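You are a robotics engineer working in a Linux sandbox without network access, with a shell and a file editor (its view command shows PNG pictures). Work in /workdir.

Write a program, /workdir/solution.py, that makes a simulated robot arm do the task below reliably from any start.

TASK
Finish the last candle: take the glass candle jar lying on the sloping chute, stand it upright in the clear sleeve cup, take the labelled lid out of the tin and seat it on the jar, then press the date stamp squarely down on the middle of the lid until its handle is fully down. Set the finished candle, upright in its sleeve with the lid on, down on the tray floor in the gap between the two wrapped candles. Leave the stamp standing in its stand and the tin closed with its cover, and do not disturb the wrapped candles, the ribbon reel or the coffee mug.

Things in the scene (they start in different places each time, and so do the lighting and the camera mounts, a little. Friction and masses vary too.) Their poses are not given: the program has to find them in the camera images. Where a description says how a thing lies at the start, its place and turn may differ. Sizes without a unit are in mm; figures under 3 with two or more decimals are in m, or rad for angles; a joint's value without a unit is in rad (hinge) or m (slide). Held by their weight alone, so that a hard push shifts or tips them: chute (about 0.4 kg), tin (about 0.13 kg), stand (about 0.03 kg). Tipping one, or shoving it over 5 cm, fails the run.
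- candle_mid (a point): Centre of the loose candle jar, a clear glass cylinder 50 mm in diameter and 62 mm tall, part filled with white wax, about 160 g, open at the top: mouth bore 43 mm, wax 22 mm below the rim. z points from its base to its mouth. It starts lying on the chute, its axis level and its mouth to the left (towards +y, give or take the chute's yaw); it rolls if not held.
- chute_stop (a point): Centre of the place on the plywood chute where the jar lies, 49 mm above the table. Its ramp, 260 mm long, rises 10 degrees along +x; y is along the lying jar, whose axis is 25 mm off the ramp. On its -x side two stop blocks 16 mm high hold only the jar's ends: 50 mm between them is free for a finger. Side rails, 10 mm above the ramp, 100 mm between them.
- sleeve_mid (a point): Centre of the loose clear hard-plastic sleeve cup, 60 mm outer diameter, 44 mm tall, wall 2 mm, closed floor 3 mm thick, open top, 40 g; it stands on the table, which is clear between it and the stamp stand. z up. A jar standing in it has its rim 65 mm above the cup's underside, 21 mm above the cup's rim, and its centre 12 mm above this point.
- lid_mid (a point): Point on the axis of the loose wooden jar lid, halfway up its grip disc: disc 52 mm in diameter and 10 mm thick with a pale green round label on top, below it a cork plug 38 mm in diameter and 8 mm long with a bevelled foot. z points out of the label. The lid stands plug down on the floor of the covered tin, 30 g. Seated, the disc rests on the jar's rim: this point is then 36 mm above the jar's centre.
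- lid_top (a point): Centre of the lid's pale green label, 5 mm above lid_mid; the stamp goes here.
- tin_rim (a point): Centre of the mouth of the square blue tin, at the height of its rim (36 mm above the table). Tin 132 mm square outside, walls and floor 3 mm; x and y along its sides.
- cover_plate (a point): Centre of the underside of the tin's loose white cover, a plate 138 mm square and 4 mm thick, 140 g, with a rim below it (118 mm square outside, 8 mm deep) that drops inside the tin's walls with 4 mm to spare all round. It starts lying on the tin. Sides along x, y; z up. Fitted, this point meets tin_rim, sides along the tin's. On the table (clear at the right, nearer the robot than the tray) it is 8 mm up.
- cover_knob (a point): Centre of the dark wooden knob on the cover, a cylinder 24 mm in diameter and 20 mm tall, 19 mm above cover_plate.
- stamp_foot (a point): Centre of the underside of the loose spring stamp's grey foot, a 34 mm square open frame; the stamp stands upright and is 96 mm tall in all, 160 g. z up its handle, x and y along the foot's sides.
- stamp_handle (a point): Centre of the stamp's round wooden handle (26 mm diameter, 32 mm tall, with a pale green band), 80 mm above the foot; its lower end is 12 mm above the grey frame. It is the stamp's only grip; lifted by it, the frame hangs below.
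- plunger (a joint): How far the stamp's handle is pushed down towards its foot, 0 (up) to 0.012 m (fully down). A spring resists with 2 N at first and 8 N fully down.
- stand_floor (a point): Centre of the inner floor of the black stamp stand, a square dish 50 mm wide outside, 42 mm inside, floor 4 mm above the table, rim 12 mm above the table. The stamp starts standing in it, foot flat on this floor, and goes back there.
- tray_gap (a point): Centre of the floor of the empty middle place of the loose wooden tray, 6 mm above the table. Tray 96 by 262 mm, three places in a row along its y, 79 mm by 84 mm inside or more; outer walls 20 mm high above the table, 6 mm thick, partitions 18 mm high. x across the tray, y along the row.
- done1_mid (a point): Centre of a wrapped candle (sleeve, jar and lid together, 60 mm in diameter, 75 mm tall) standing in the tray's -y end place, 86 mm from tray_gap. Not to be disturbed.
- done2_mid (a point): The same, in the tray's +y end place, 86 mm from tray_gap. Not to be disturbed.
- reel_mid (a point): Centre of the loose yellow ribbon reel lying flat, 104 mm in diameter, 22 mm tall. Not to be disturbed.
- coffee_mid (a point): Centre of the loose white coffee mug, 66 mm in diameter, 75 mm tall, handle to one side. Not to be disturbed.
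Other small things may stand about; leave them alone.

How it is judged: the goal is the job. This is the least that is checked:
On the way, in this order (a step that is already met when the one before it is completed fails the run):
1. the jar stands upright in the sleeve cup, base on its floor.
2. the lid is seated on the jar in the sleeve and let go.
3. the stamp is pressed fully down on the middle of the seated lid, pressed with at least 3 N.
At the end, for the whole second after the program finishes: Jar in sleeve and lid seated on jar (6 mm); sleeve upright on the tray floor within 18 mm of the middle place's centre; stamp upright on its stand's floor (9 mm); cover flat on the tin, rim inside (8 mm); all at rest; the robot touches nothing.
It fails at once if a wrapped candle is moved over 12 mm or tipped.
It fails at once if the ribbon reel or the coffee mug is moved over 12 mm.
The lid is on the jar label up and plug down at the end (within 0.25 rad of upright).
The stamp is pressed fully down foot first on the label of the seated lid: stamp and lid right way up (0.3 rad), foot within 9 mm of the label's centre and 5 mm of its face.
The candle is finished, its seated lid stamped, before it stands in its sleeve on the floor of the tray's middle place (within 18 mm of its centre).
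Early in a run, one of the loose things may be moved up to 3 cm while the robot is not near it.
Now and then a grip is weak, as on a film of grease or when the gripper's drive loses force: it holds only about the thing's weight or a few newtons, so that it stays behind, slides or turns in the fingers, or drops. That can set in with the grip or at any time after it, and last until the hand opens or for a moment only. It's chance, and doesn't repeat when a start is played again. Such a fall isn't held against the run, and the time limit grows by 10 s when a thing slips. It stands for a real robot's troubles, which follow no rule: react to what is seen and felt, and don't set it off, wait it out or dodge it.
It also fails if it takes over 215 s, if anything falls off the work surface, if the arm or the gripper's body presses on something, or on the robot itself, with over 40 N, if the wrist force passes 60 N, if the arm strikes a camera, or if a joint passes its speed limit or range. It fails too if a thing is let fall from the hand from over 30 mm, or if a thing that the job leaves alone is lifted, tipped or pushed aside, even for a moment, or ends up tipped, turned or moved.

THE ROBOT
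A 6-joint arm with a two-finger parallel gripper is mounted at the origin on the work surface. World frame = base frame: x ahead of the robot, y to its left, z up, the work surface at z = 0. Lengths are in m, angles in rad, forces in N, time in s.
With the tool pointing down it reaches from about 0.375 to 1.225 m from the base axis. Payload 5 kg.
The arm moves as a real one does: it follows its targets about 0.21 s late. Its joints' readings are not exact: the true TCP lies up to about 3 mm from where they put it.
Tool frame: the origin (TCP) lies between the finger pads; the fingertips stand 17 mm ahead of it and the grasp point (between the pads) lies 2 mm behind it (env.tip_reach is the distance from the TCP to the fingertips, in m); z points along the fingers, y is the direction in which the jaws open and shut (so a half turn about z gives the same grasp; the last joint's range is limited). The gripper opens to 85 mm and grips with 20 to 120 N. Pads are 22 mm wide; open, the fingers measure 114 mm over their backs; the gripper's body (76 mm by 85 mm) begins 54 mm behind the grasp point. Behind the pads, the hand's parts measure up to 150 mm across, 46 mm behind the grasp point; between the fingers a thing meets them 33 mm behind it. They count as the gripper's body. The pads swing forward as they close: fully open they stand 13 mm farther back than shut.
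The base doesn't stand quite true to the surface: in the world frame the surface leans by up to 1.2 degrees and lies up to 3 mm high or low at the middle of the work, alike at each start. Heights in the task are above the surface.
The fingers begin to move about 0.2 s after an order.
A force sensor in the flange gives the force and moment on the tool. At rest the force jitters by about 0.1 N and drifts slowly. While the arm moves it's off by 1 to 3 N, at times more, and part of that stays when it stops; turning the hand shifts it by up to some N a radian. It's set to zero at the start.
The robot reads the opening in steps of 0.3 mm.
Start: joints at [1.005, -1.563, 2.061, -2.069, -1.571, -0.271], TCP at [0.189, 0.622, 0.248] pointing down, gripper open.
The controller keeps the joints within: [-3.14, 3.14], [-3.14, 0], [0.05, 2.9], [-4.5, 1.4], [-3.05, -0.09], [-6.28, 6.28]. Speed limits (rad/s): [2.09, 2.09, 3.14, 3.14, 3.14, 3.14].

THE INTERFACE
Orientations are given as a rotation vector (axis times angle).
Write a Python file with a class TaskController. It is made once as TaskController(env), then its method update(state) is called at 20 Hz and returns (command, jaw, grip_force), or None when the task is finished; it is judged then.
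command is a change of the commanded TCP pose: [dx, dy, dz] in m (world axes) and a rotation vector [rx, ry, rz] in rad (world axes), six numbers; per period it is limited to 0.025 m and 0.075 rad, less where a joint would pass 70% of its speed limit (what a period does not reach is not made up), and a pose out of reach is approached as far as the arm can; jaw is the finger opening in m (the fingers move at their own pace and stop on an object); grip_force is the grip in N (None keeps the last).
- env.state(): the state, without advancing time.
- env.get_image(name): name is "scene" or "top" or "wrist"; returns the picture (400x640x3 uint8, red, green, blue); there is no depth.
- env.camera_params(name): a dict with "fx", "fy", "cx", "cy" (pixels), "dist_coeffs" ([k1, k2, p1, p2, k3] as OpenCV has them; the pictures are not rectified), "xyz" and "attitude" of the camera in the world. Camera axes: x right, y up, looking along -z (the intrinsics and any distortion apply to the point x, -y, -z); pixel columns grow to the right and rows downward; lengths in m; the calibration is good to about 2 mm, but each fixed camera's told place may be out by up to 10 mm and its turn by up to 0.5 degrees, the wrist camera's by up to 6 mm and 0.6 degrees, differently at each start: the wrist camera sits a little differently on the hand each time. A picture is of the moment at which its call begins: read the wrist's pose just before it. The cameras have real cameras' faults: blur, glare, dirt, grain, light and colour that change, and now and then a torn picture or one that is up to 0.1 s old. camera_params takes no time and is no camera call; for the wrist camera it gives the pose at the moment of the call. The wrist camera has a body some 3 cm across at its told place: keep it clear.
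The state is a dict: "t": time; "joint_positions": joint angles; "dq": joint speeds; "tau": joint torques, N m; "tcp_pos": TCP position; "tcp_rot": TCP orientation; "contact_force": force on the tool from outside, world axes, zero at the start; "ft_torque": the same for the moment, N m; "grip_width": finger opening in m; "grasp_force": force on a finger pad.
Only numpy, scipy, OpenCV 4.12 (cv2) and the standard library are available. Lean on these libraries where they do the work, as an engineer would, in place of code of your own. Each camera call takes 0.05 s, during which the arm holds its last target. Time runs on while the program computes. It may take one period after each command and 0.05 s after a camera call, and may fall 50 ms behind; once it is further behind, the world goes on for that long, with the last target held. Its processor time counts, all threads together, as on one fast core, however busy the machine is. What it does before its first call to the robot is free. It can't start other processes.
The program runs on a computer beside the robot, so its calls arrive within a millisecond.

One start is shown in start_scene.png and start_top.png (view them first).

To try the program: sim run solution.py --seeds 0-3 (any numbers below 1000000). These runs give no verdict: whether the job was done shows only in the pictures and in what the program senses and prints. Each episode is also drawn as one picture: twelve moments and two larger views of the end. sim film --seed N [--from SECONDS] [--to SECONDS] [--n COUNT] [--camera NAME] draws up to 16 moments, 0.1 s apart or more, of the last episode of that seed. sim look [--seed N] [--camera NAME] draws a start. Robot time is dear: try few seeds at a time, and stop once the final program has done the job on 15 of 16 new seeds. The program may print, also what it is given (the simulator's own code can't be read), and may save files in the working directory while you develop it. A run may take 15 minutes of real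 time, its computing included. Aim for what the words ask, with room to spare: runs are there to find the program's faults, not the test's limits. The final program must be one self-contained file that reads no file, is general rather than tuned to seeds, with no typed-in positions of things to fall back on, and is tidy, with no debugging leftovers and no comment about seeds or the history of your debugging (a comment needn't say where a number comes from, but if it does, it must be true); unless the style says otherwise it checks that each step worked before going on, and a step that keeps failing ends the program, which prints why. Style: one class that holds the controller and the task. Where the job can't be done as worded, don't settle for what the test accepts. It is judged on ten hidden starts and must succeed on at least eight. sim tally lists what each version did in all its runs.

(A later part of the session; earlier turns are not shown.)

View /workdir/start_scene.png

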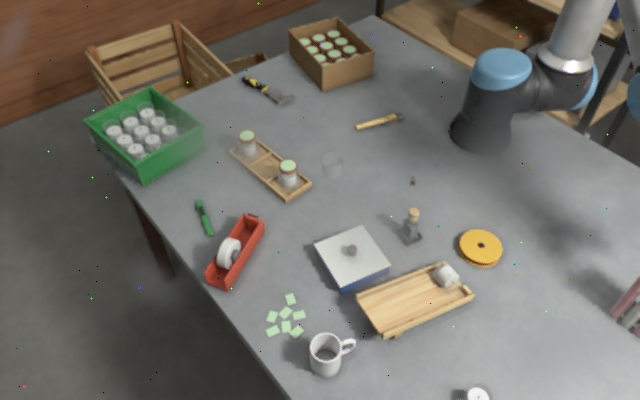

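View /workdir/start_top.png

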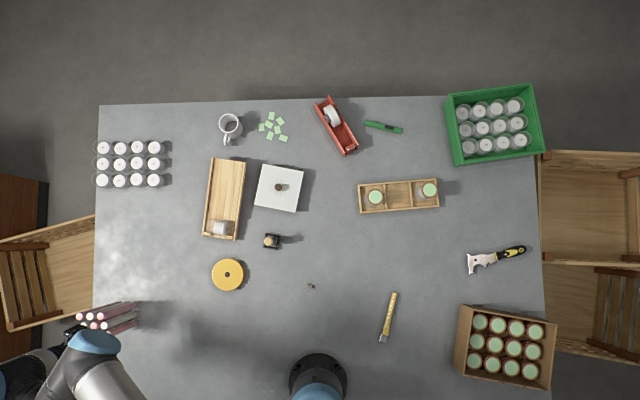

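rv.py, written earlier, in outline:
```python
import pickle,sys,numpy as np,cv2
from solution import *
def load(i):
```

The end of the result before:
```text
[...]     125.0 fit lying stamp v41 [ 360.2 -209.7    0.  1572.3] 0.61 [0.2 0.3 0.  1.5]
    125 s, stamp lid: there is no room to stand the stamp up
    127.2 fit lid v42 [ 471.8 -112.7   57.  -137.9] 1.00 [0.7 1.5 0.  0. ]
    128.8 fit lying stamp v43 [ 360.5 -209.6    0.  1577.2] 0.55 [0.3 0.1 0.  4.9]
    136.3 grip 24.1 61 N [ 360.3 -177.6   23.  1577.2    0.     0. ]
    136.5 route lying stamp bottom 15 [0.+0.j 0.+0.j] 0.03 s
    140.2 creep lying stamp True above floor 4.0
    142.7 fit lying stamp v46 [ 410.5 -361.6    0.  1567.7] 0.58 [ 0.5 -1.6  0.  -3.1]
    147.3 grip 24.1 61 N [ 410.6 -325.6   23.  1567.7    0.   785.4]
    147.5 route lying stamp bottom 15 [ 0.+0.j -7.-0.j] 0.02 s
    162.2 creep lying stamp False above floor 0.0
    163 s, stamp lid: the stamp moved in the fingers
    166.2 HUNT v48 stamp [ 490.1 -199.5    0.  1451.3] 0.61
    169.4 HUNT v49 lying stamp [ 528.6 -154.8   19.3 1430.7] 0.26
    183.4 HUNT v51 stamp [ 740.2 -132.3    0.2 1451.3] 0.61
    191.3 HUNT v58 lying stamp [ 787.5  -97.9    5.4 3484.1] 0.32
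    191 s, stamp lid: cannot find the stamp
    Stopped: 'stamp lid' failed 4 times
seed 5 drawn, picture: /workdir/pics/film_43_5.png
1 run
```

```bash
cd /workdir && python3 rv.py 430235 '[25,35,38,39,41,46,47,48,49]'; sim film --seed 5 --from 146 --to 164 --n 16 --camera wrist; python3 rv.py 430235 log 147 158 8 | cut -c1-170
```

View /workdir/m.png

```text
picture: /workdir/pics/part_2_5.png
147.31 [ 410.6 -325.6   23.  1567.7    0.   785.4] [-0.  -0.   0.1] [-1.1  4.3 -2. ] [165.8  -6.6 -17.4] w 24.1 f 61.4 None
147.86 [ 410.6 -325.6   69.3 1567.7    0.   785.4] [ -0.1   0.  -37. ] [-0.7  3.1 -6.9] [217.1  -8.3 -11.5] w 24.1 f 60.9 lying stamp
148.26 [ 410.6 -325.6  106.  1567.7    0.   785.4] [  0.4  -0.3 -14.1] [-0.9  3.7 -5.7] [202.  -10.4 -14.5] w 24.1 f 60.9 lying stamp
148.66 [ 408.9 -315.9  106.  1558.3    0.   657.9] [ 1.6 -8.  -0.6] [-0.6  3.  -6.2] [203.8  -7.9 -14.7] w 24.1 f 61.0 lying stamp
149.06 [ 394.5 -288.1  106.  1530.9    0.   288.4] [ 10.9 -19.4  -1.2] [ 0.5  1.6 -4.1] [133.9  -6.   -3.9] w 24.1 f 60.9 lying stamp
149.46 [ 376.7 -253.3  106.  1496.5    0.  -175.4] [  9.8 -23.2  -2.6] [-0.4 -0.4 -1.1] [11.8  4.3  0.9] w 24.1 f 60.9 lying stamp
149.86 [ 385.2 -221.5  106.  1466.3    0.  -582.6] [ -8.2 -19.   -2.2] [-1.1 -3.8 -1.2] [-117.4   27.3   11.5] w 24.1 f 61.0 lying stamp
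150.26 [ 404.6 -205.2  106.  1451.5    0.  -782.5] [-10.7  -8.1  -0.7] [-1.2 -5.7 -2.2] [-196.4   27.8   17.3] w 24.1 f 61.0 lying stamp
150.66 [ 405.  -205.   103.  1451.3    0.  -785.4] [-0.5 -0.3  2.8] [-1.5 -6.7 -1.6] [-210.6   36.    21.2] w 24.1 f 61.0 lying stamp
151.06 [ 405.  -205.   102.  1451.3    0.  -785.4] [-0.1  0.1  0.3] [-0.9 -6.5 -1.3] [-210.8   34.7   19.2] w 24.1 f 61.0 lying stamp
151.46 [ 405.  -205.    99.2 1451.3    0.  -785.4] [-0.   0.   1.6] [-1.7 -6.2 -1.7] [-213.    34.5   22.5] w 24.1 f 61.0 lying stamp
151.86 [ 405.  -205.    96.4 1451.3    0.  -785.4] [-0.   0.   1.7] [-1.4 -6.3 -1.2] [-211.6   34.8   20.3] w 24.1 f 61.0 lying stamp
152.32 [ 405.  -205.    93.6 1451.3    0.  -785.4] [-0.   0.   1.7] [-0.9 -6.3 -1.4] [-211.2   32.3   18.6] w 24.1 f 61.0 lying stamp
152.72 [ 405.  -205.    90.8 1451.3    0.  -785.4] [-0.   0.   1.7] [-1.1 -6.2 -1.4] [-209.6   33.6   19.2] w 24.1 f 61.0 lying stamp
153.12 [ 405.  -205.    88.  1451.3    0.  -785.4] [-0.   0.   1.7] [-1.3 -6.6 -1.3] [-212.2   32.8   18.1] w 24.1 f 61.0 lying stamp
153.52 [ 405.  -205.    85.2 1451.3    0.  -785.4] [-0.   0.   1.7] [-1.  -6.3 -1.6] [-211.6   30.6   17. ] w 24.1 f 61.0 lying stamp
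153.92 [ 405.  -205.    82.4 1451.3    0.  -785.4] [-0.   0.   1.7] [-1.1 -5.9 -1.4] [-209.    31.5   18.5] w 24.1 f 61.0 lying stamp
154.32 [ 405.  -205.    79.6 1451.3    0.  -785.4] [-0.   0.   1.7] [-1.2 -6.6 -1.1] [-211.4   34.4   20.4] w 24.1 f 61.0 lying stamp
154.72 [ 405.  -205.    76.8 1451.3    0.  -785.4] [-0.   0.   1.7] [-1.6 -7.1 -0.9] [-212.    35.5   20.9] w 24.1 f 61.0 lying stamp
155.12 [ 405.  -205.    74.  1451.3    0.  -785.4] [-0.   0.   1.7] [-1.  -5.6 -1.1] [-207.4   31.    14.3] w 24.1 f 61.0 lying stamp
155.52 [ 405.  -205.    71.2 1451.3    0.  -785.4] [-0.   0.   1.7] [-1.4 -5.8 -0.8] [-205.4   34.2   17.9] w 24.1 f 61.0 lying stamp
155.92 [ 405.  -205.    68.4 1451.3    0.  -785.4] [-0.   0.   1.7] [-1.2 -6.2 -1.2] [-208.9   33.5   18.7] w 24.1 f 61.0 lying stamp
156.32 [ 405.  -205.    65.6 1451.3    0.  -785.4] [-0.   0.   1.7] [-0.8 -6.4 -1.3] [-208.6   32.2   17.5] w 24.1 f 61.0 lying stamp
156.72 [ 405.  -205.    62.8 1451.3    0.  -785.4] [-0.   0.   1.7] [-1.3 -6.1 -1. ] [-211.    32.6   18.9] w 24.1 f 61.0 lying stamp
157.12 [ 405.  -205.    60.  1451.3    0.  -785.4] [-0.   0.   1.7] [-1.  -6.1 -0.8] [-209.4   32.7   18.8] w 24.1 f 61.0 lying stamp
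157.52 [ 405.  -205.    57.2 1451.3    0.  -785.4] [-0.   0.   1.7] [-0.9 -6.3 -1.3] [-209.3   32.5   17.9] w 24.1 f 61.0 lying stamp
157.92 [ 405.  -205.    54.4 1451.3    0.  -785.4] [-0.   0.   1.7] [-1.1 -5.9 -1.2] [-209.    31.5   17.9] w 24.1 f 61.0 lying stamp
```

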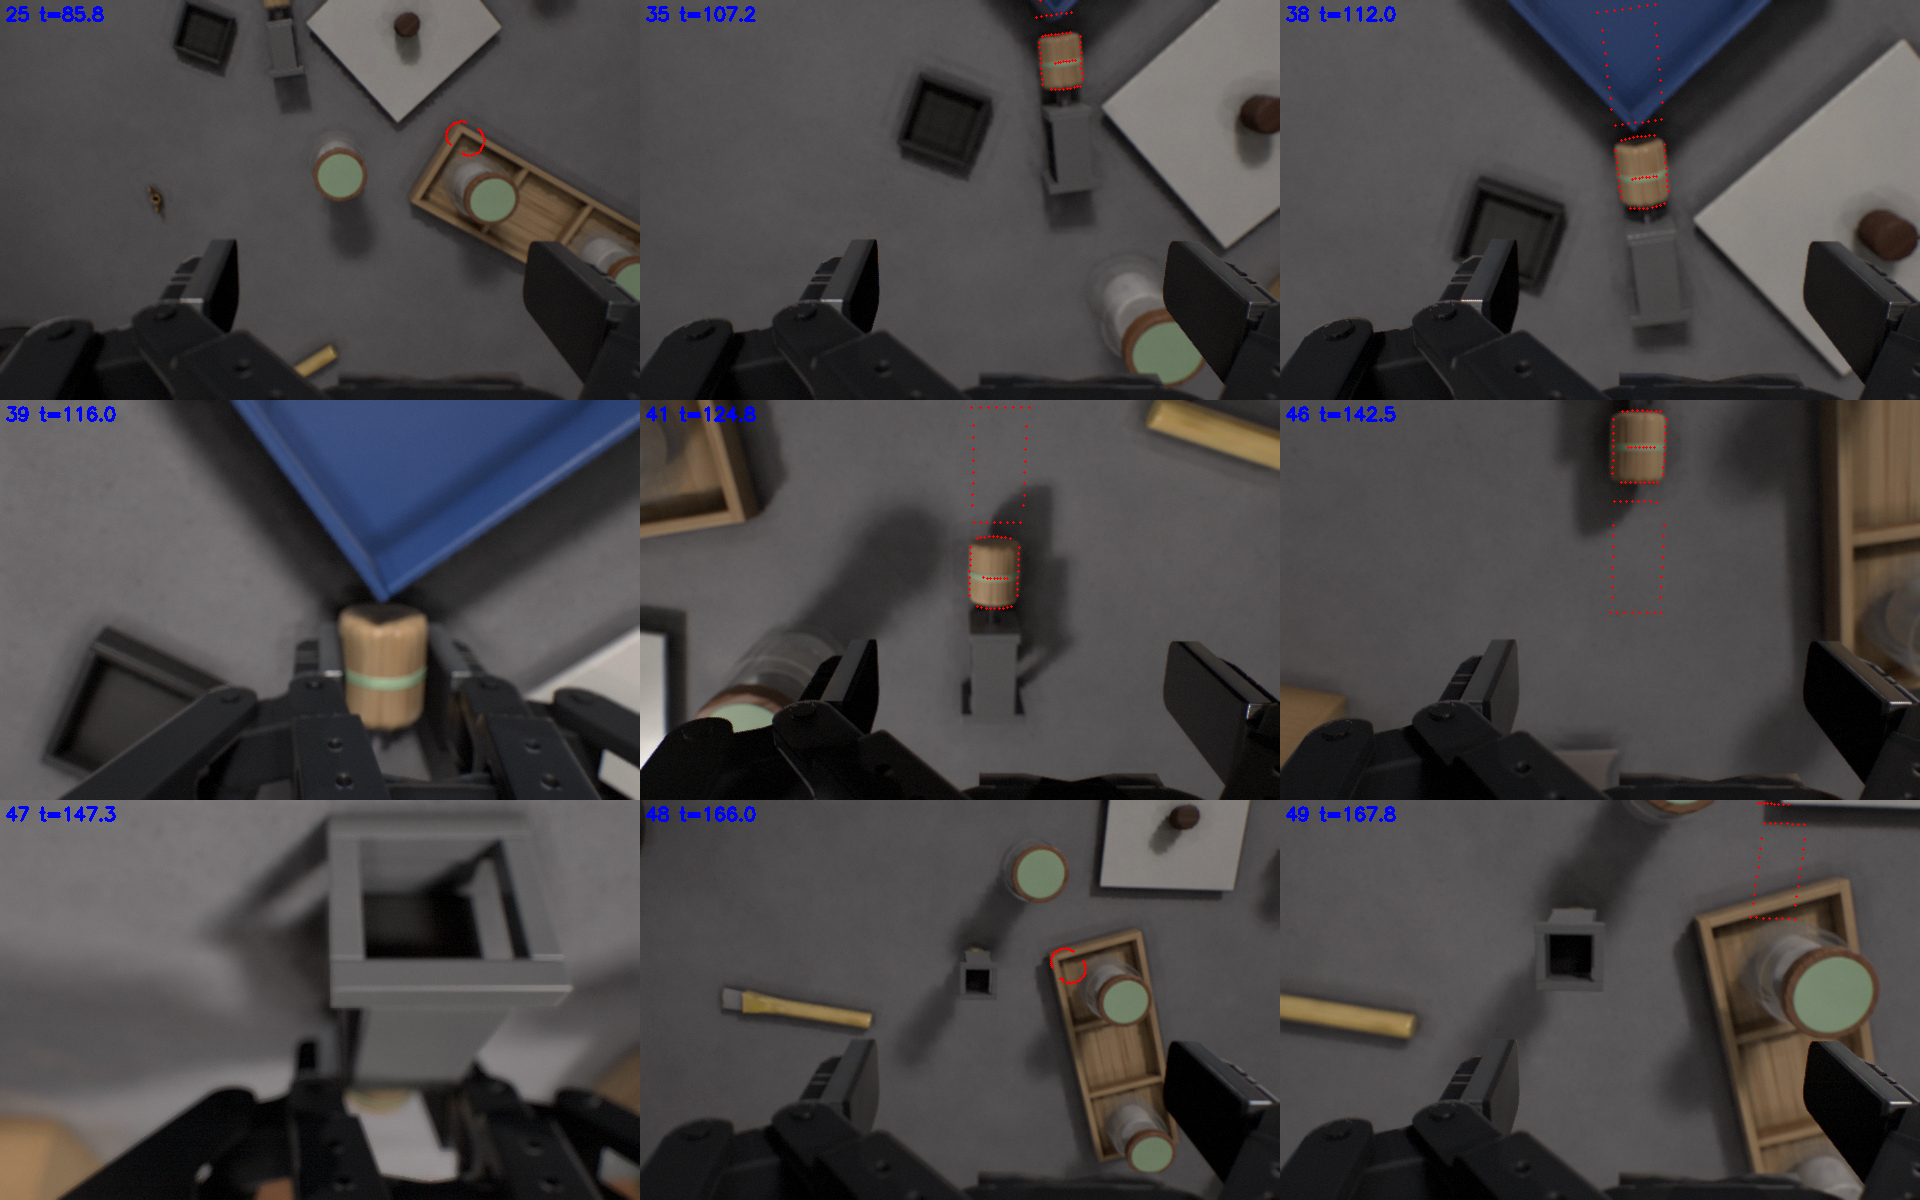

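```bash
cd /workdir && cp runs/430235.pkl runs/d5b.pkl && cat > fliptest.py <<'E'
from rv import *
H=MODELS['lying stamp'][:2]
M={'old':MODELS['lying stamp'],'oldframe':MODELS['lying stamp'][2:],
'a':[lines([(0.004 - 0.013j, 0.004 + 0.013j)], 0.030, 0.030, "grey", BRIGHT),
     lines([(-0.040 - 0.012j, -0.004 - 0.012j), (-0.004 + 0.012j, -0.040 + 0.012j)], 0.030, 0.030, "grey", EITHER),
     lines([(-0.048 + 0.015j, -0.048 - 0.015j)], 0.034, 0.034, "grey", EITHER)],
'sides':[lines([(-0.040 - 0.012j, -0.004 - 0.012j), (-0.004 + 0.012j, -0.040 + 0.012j)], 0.030, 0.030, "grey", EITHER)],
'h':H}
MODELS.update(M);ims=[]
for i,ks in (('d5b',[(35,1),(36,1),(38,1),(41,1),(43,1),(46,1)]),('d5',[(k,None) for k in (39,40,41,42,43,44)])):
    t,shots,log,fits=load(i)
    for k,flip in ks:
        v=view(shots[k])
        c=[p for n,vs,p,q in fits if n=='lying stamp' and k in vs]
        if not c: continue
        p=c[-1].copy();p[2]=0
        if not flip:
            u=place(p)
            p=t.grid(p,.06,.003,0,np.arange(0,3.14,.1));p=p[t.score('h',[v],p,.003).argmax()]
        p,q=t.fit('h',[v],p,turn=True)
        f=p+pose_at(0.064*np.exp(1j*p[3]),0,np.pi)
        print(i,k,' | '.join('%s %.2f %.2f'%(m,*t.score(m,[v],np.array([p,f]),.002)) for m in M))
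        im=shots[k][0][...,::-1].copy()
        for pp,col in((p,(0,0,255)),(f,(0,255,0))):
          for part in M['a']:
            for u in t.trace(v,t.camera_pose(v),part,pp)[0][0]: cv2.circle(im,(int(round(u.real)),int(round(u.imag))),1,col,-1)
        cv2.putText(im,'%s %d'%(i,k),(5,20),0,.6,(255,0,0),2);ims.append(im)
while len(ims)%3: ims.append(0*ims[0])
cv2.imwrite('m.png',np.vstack([np.hstack(ims[i:i+3]) for i in range(0,len(ims),3)]))
E
python3 fliptest.py
```

View /workdir/m.png

```text
d5b 35 old 0.54 0.80 | oldframe 0.15 0.77 | a 0.14 0.76 | sides 0.04 0.69 | h 0.82 0.82
d5b 36 old 0.54 0.80 | oldframe 0.16 0.78 | a 0.12 0.76 | sides 0.03 0.66 | h 0.82 0.82
d5b 38 old 0.62 0.79 | oldframe 0.28 0.68 | a 0.26 0.70 | sides 0.30 0.58 | h 0.88 0.88
d5b 41 old 0.60 0.75 | oldframe 0.19 0.57 | a 0.19 0.72 | sides 0.10 0.75 | h 0.89 0.89
d5b 43 old 0.59 0.75 | oldframe 0.19 0.57 | a 0.19 0.76 | sides 0.11 0.78 | h 0.89 0.89
d5b 46 old 0.62 0.53 | oldframe 0.22 0.00 | a 0.21 0.00 | sides 0.16 0.00 | h 0.91 0.91
d5 39 old 0.50 0.51 | oldframe 0.13 0.15 | a 0.40 0.16 | sides 0.29 0.32 | h 0.77 0.77
d5 40 old 0.60 0.59 | oldframe 0.35 0.31 | a 0.44 0.33 | sides 0.28 0.36 | h 0.78 0.78
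d5 41 old 0.77 0.58 | oldframe 0.76 0.31 | a 0.80 0.24 | sides 0.80 0.35 | h 0.78 0.78
d5 43 old 0.71 0.55 | oldframe 0.68 0.30 | a 0.76 0.27 | sides 0.89 0.36 | h 0.72 0.72
d5 44 old 0.36 0.44 | oldframe 0.14 0.33 | a 0.38 0.33 | sides 0.49 0.39 | h 0.52 0.52
```

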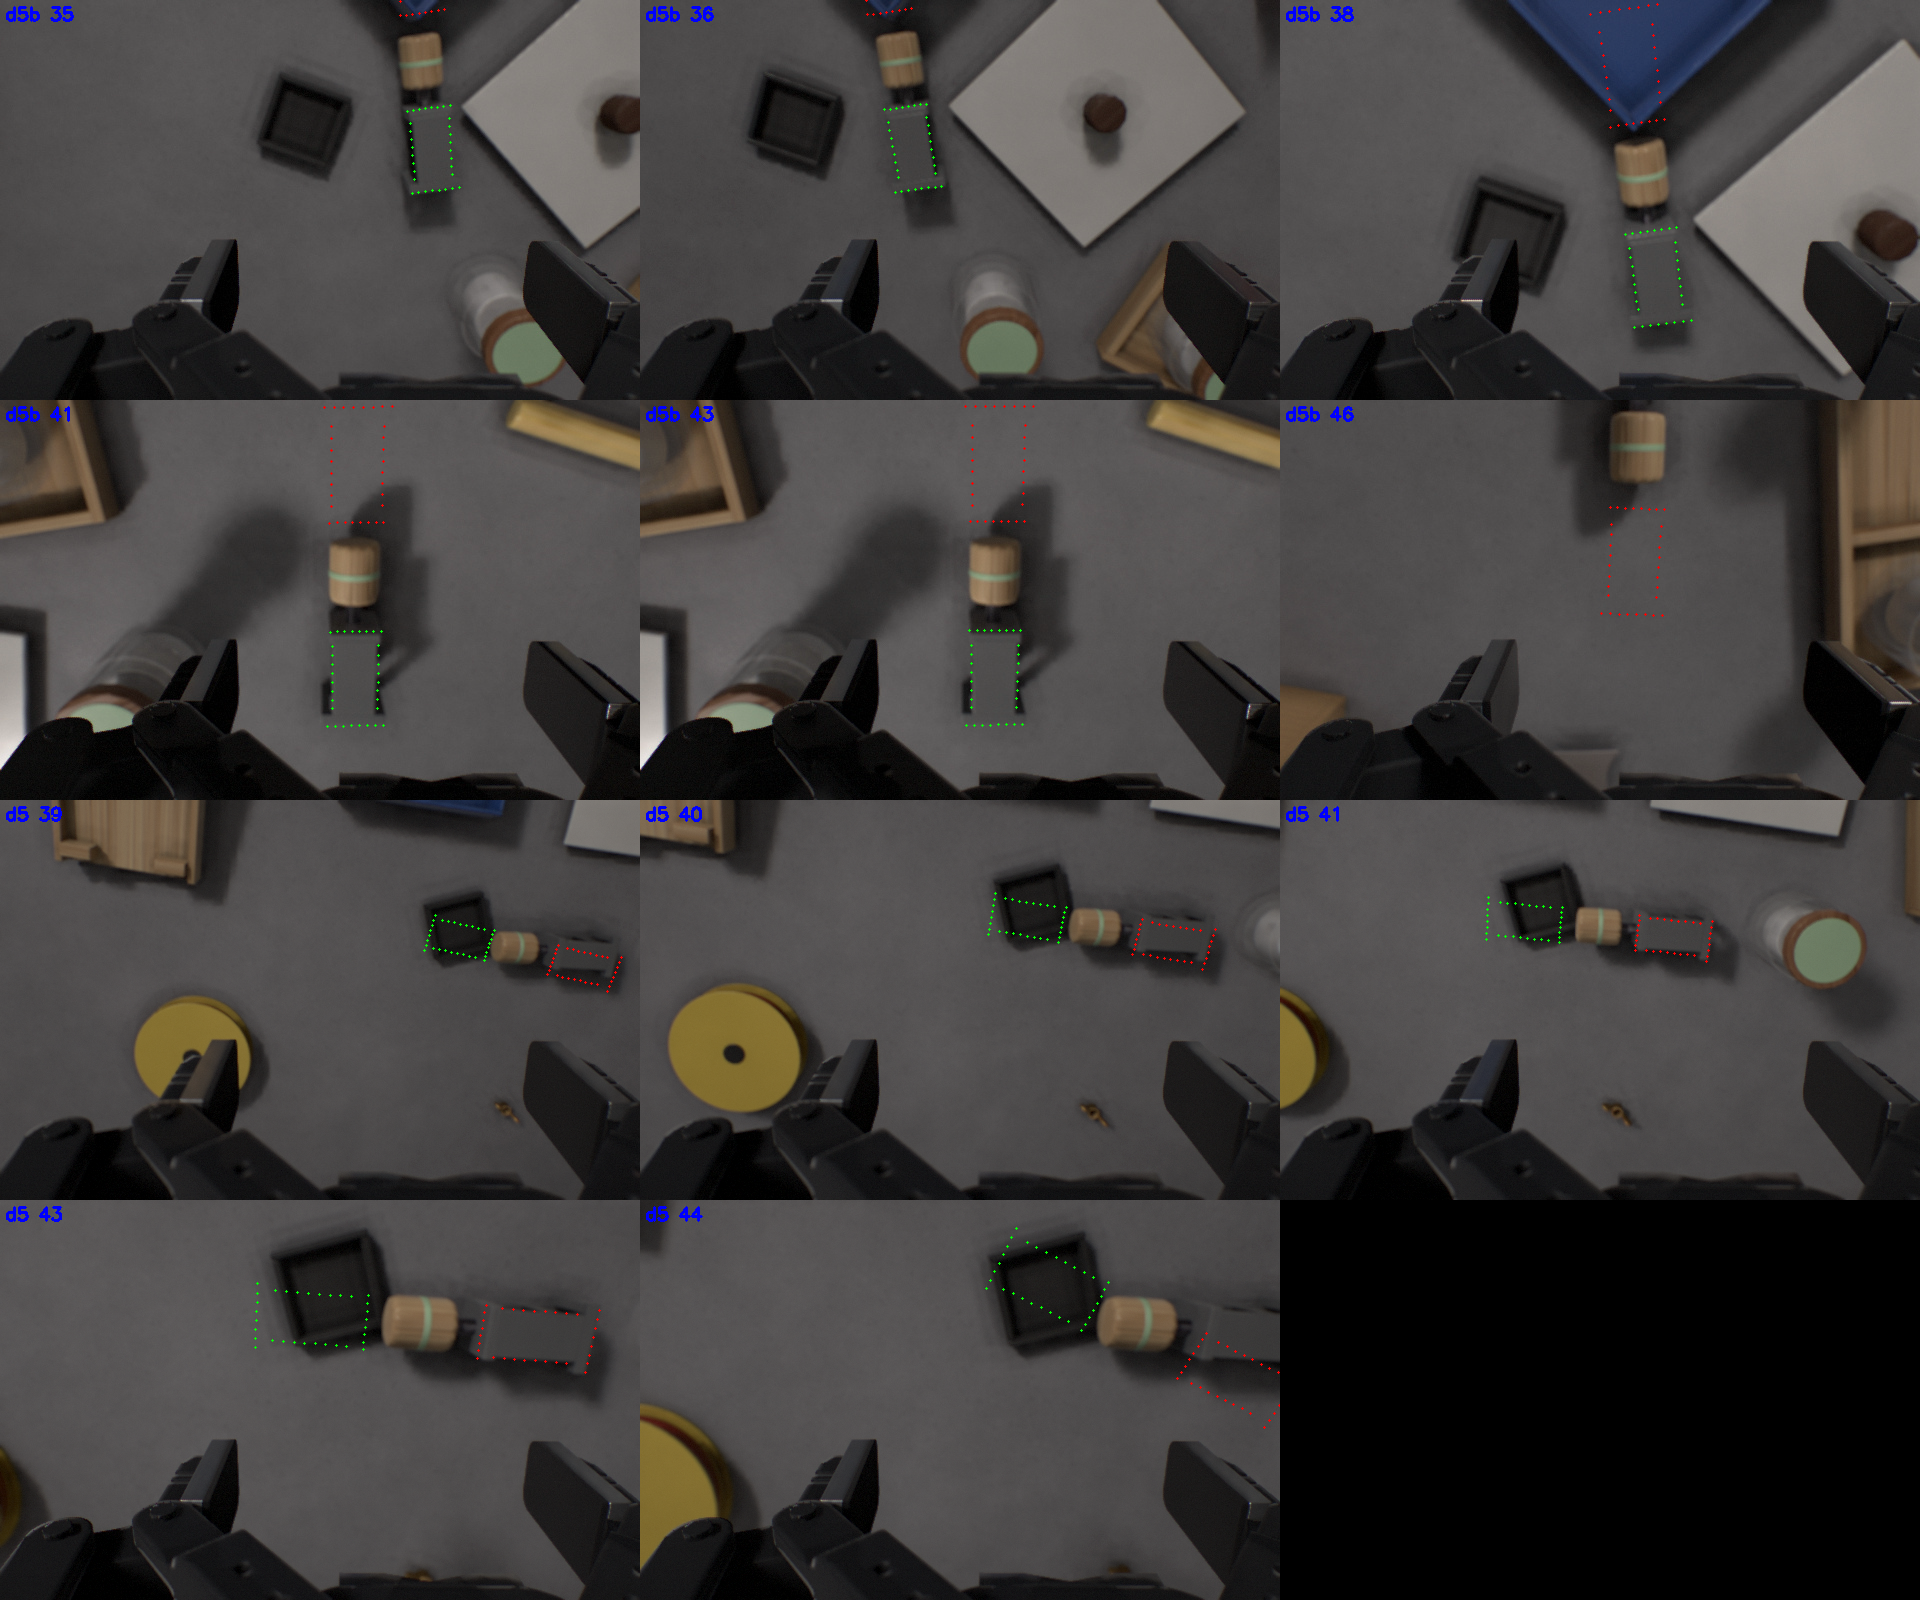

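```bash
cd /workdir && cat > fliptest2.py <<'E'
from rv import *
t,shots,log,fits=load('d5b')
t.things={}
for n,vs,p,q in fits:
    if max(vs)<25 and n in SOLIDS and q>.4: t.things[n]=p
for n in('stamp','lying jar'): t.things.pop(n,None)
t.things['cover']=np.array([.64,-.06,0,-.135])
print(t.things)
of=T.fit
def fit(s,name,views,pose,**k):
    p,q=of(s,name,views,pose,**k);print(name,pose*1000,p*1000,'%.2f %.2f'%(q,s.score(name,views,p[None],.002)[0]));return p,q
T.fit=fit
print(t.best_form(['stamp','lying stamp'],[view(shots[k]) for k in(35,36)],pose_at(.5448+.0163j),.04,.32))
E
python3 fliptest2.py
```

```text
{'chute': array([ 0.6,  0.3,  0. , -0.2]), 'reel': array([0.4, 0.3, 0. , 0. ]), 'cover': array([ 0.6, -0.1,  0. , -0.1]), 'tray': array([ 0.6, -0.3,  0. ,  0.2]), 'stand': array([0.5, 0.1, 0. , 0.3]), 'sleeve': array([ 0.5, -0.1,  0. ,  0. ]), 'jar': array([ 0.5, -0.1,  0. ,  1.3]), 'tin': array([ 0.7,  0.1,  0. , -0.1]), 'lid': array([ 0.5, -0.1,  0.1, -0.1])}
stamp [572.8  36.3   0.  320. ] [572.4  36.7   5.9 320. ] 0.17 0.25
stamp [563.8  50.3   0.  320. ] [563.9  49.3  -2.8 320. ] 0.18 0.26
stamp [558.8  29.3   0.  320. ] [559.   28.4 -21.5 320. ] 0.21 0.23
lying stamp [544.8  16.3   0.  843.6] [544.3  16.7   4.9 796.3] 0.78 0.79
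lying stamp [ 589.    62.     0.  3897.9] [ 589.3   62.3    1.5 3934.2] 0.87 0.72
lying stamp [536.8  31.3   0.  232.7] [535.7  33.2   3.6 174.2] 0.27 0.44
lying stamp [ 597.8   47.4    0.  3374.3] [ 593.8   58.     7.  3713. ] 0.41 0.59
lying stamp [ 559.8    8.3    0.  1454.5] [ 558.7    8.6    2.9 1412.2] 0.20 0.34
lying stamp [ 568.5   71.6    0.  4596.1] [ 571.5   72.3   -0.5 4439.5] 0.29 0.39
('lying stamp', array([0.6, 0.1, 0. , 3.9]), np.float64(0.8666666666666667))
```

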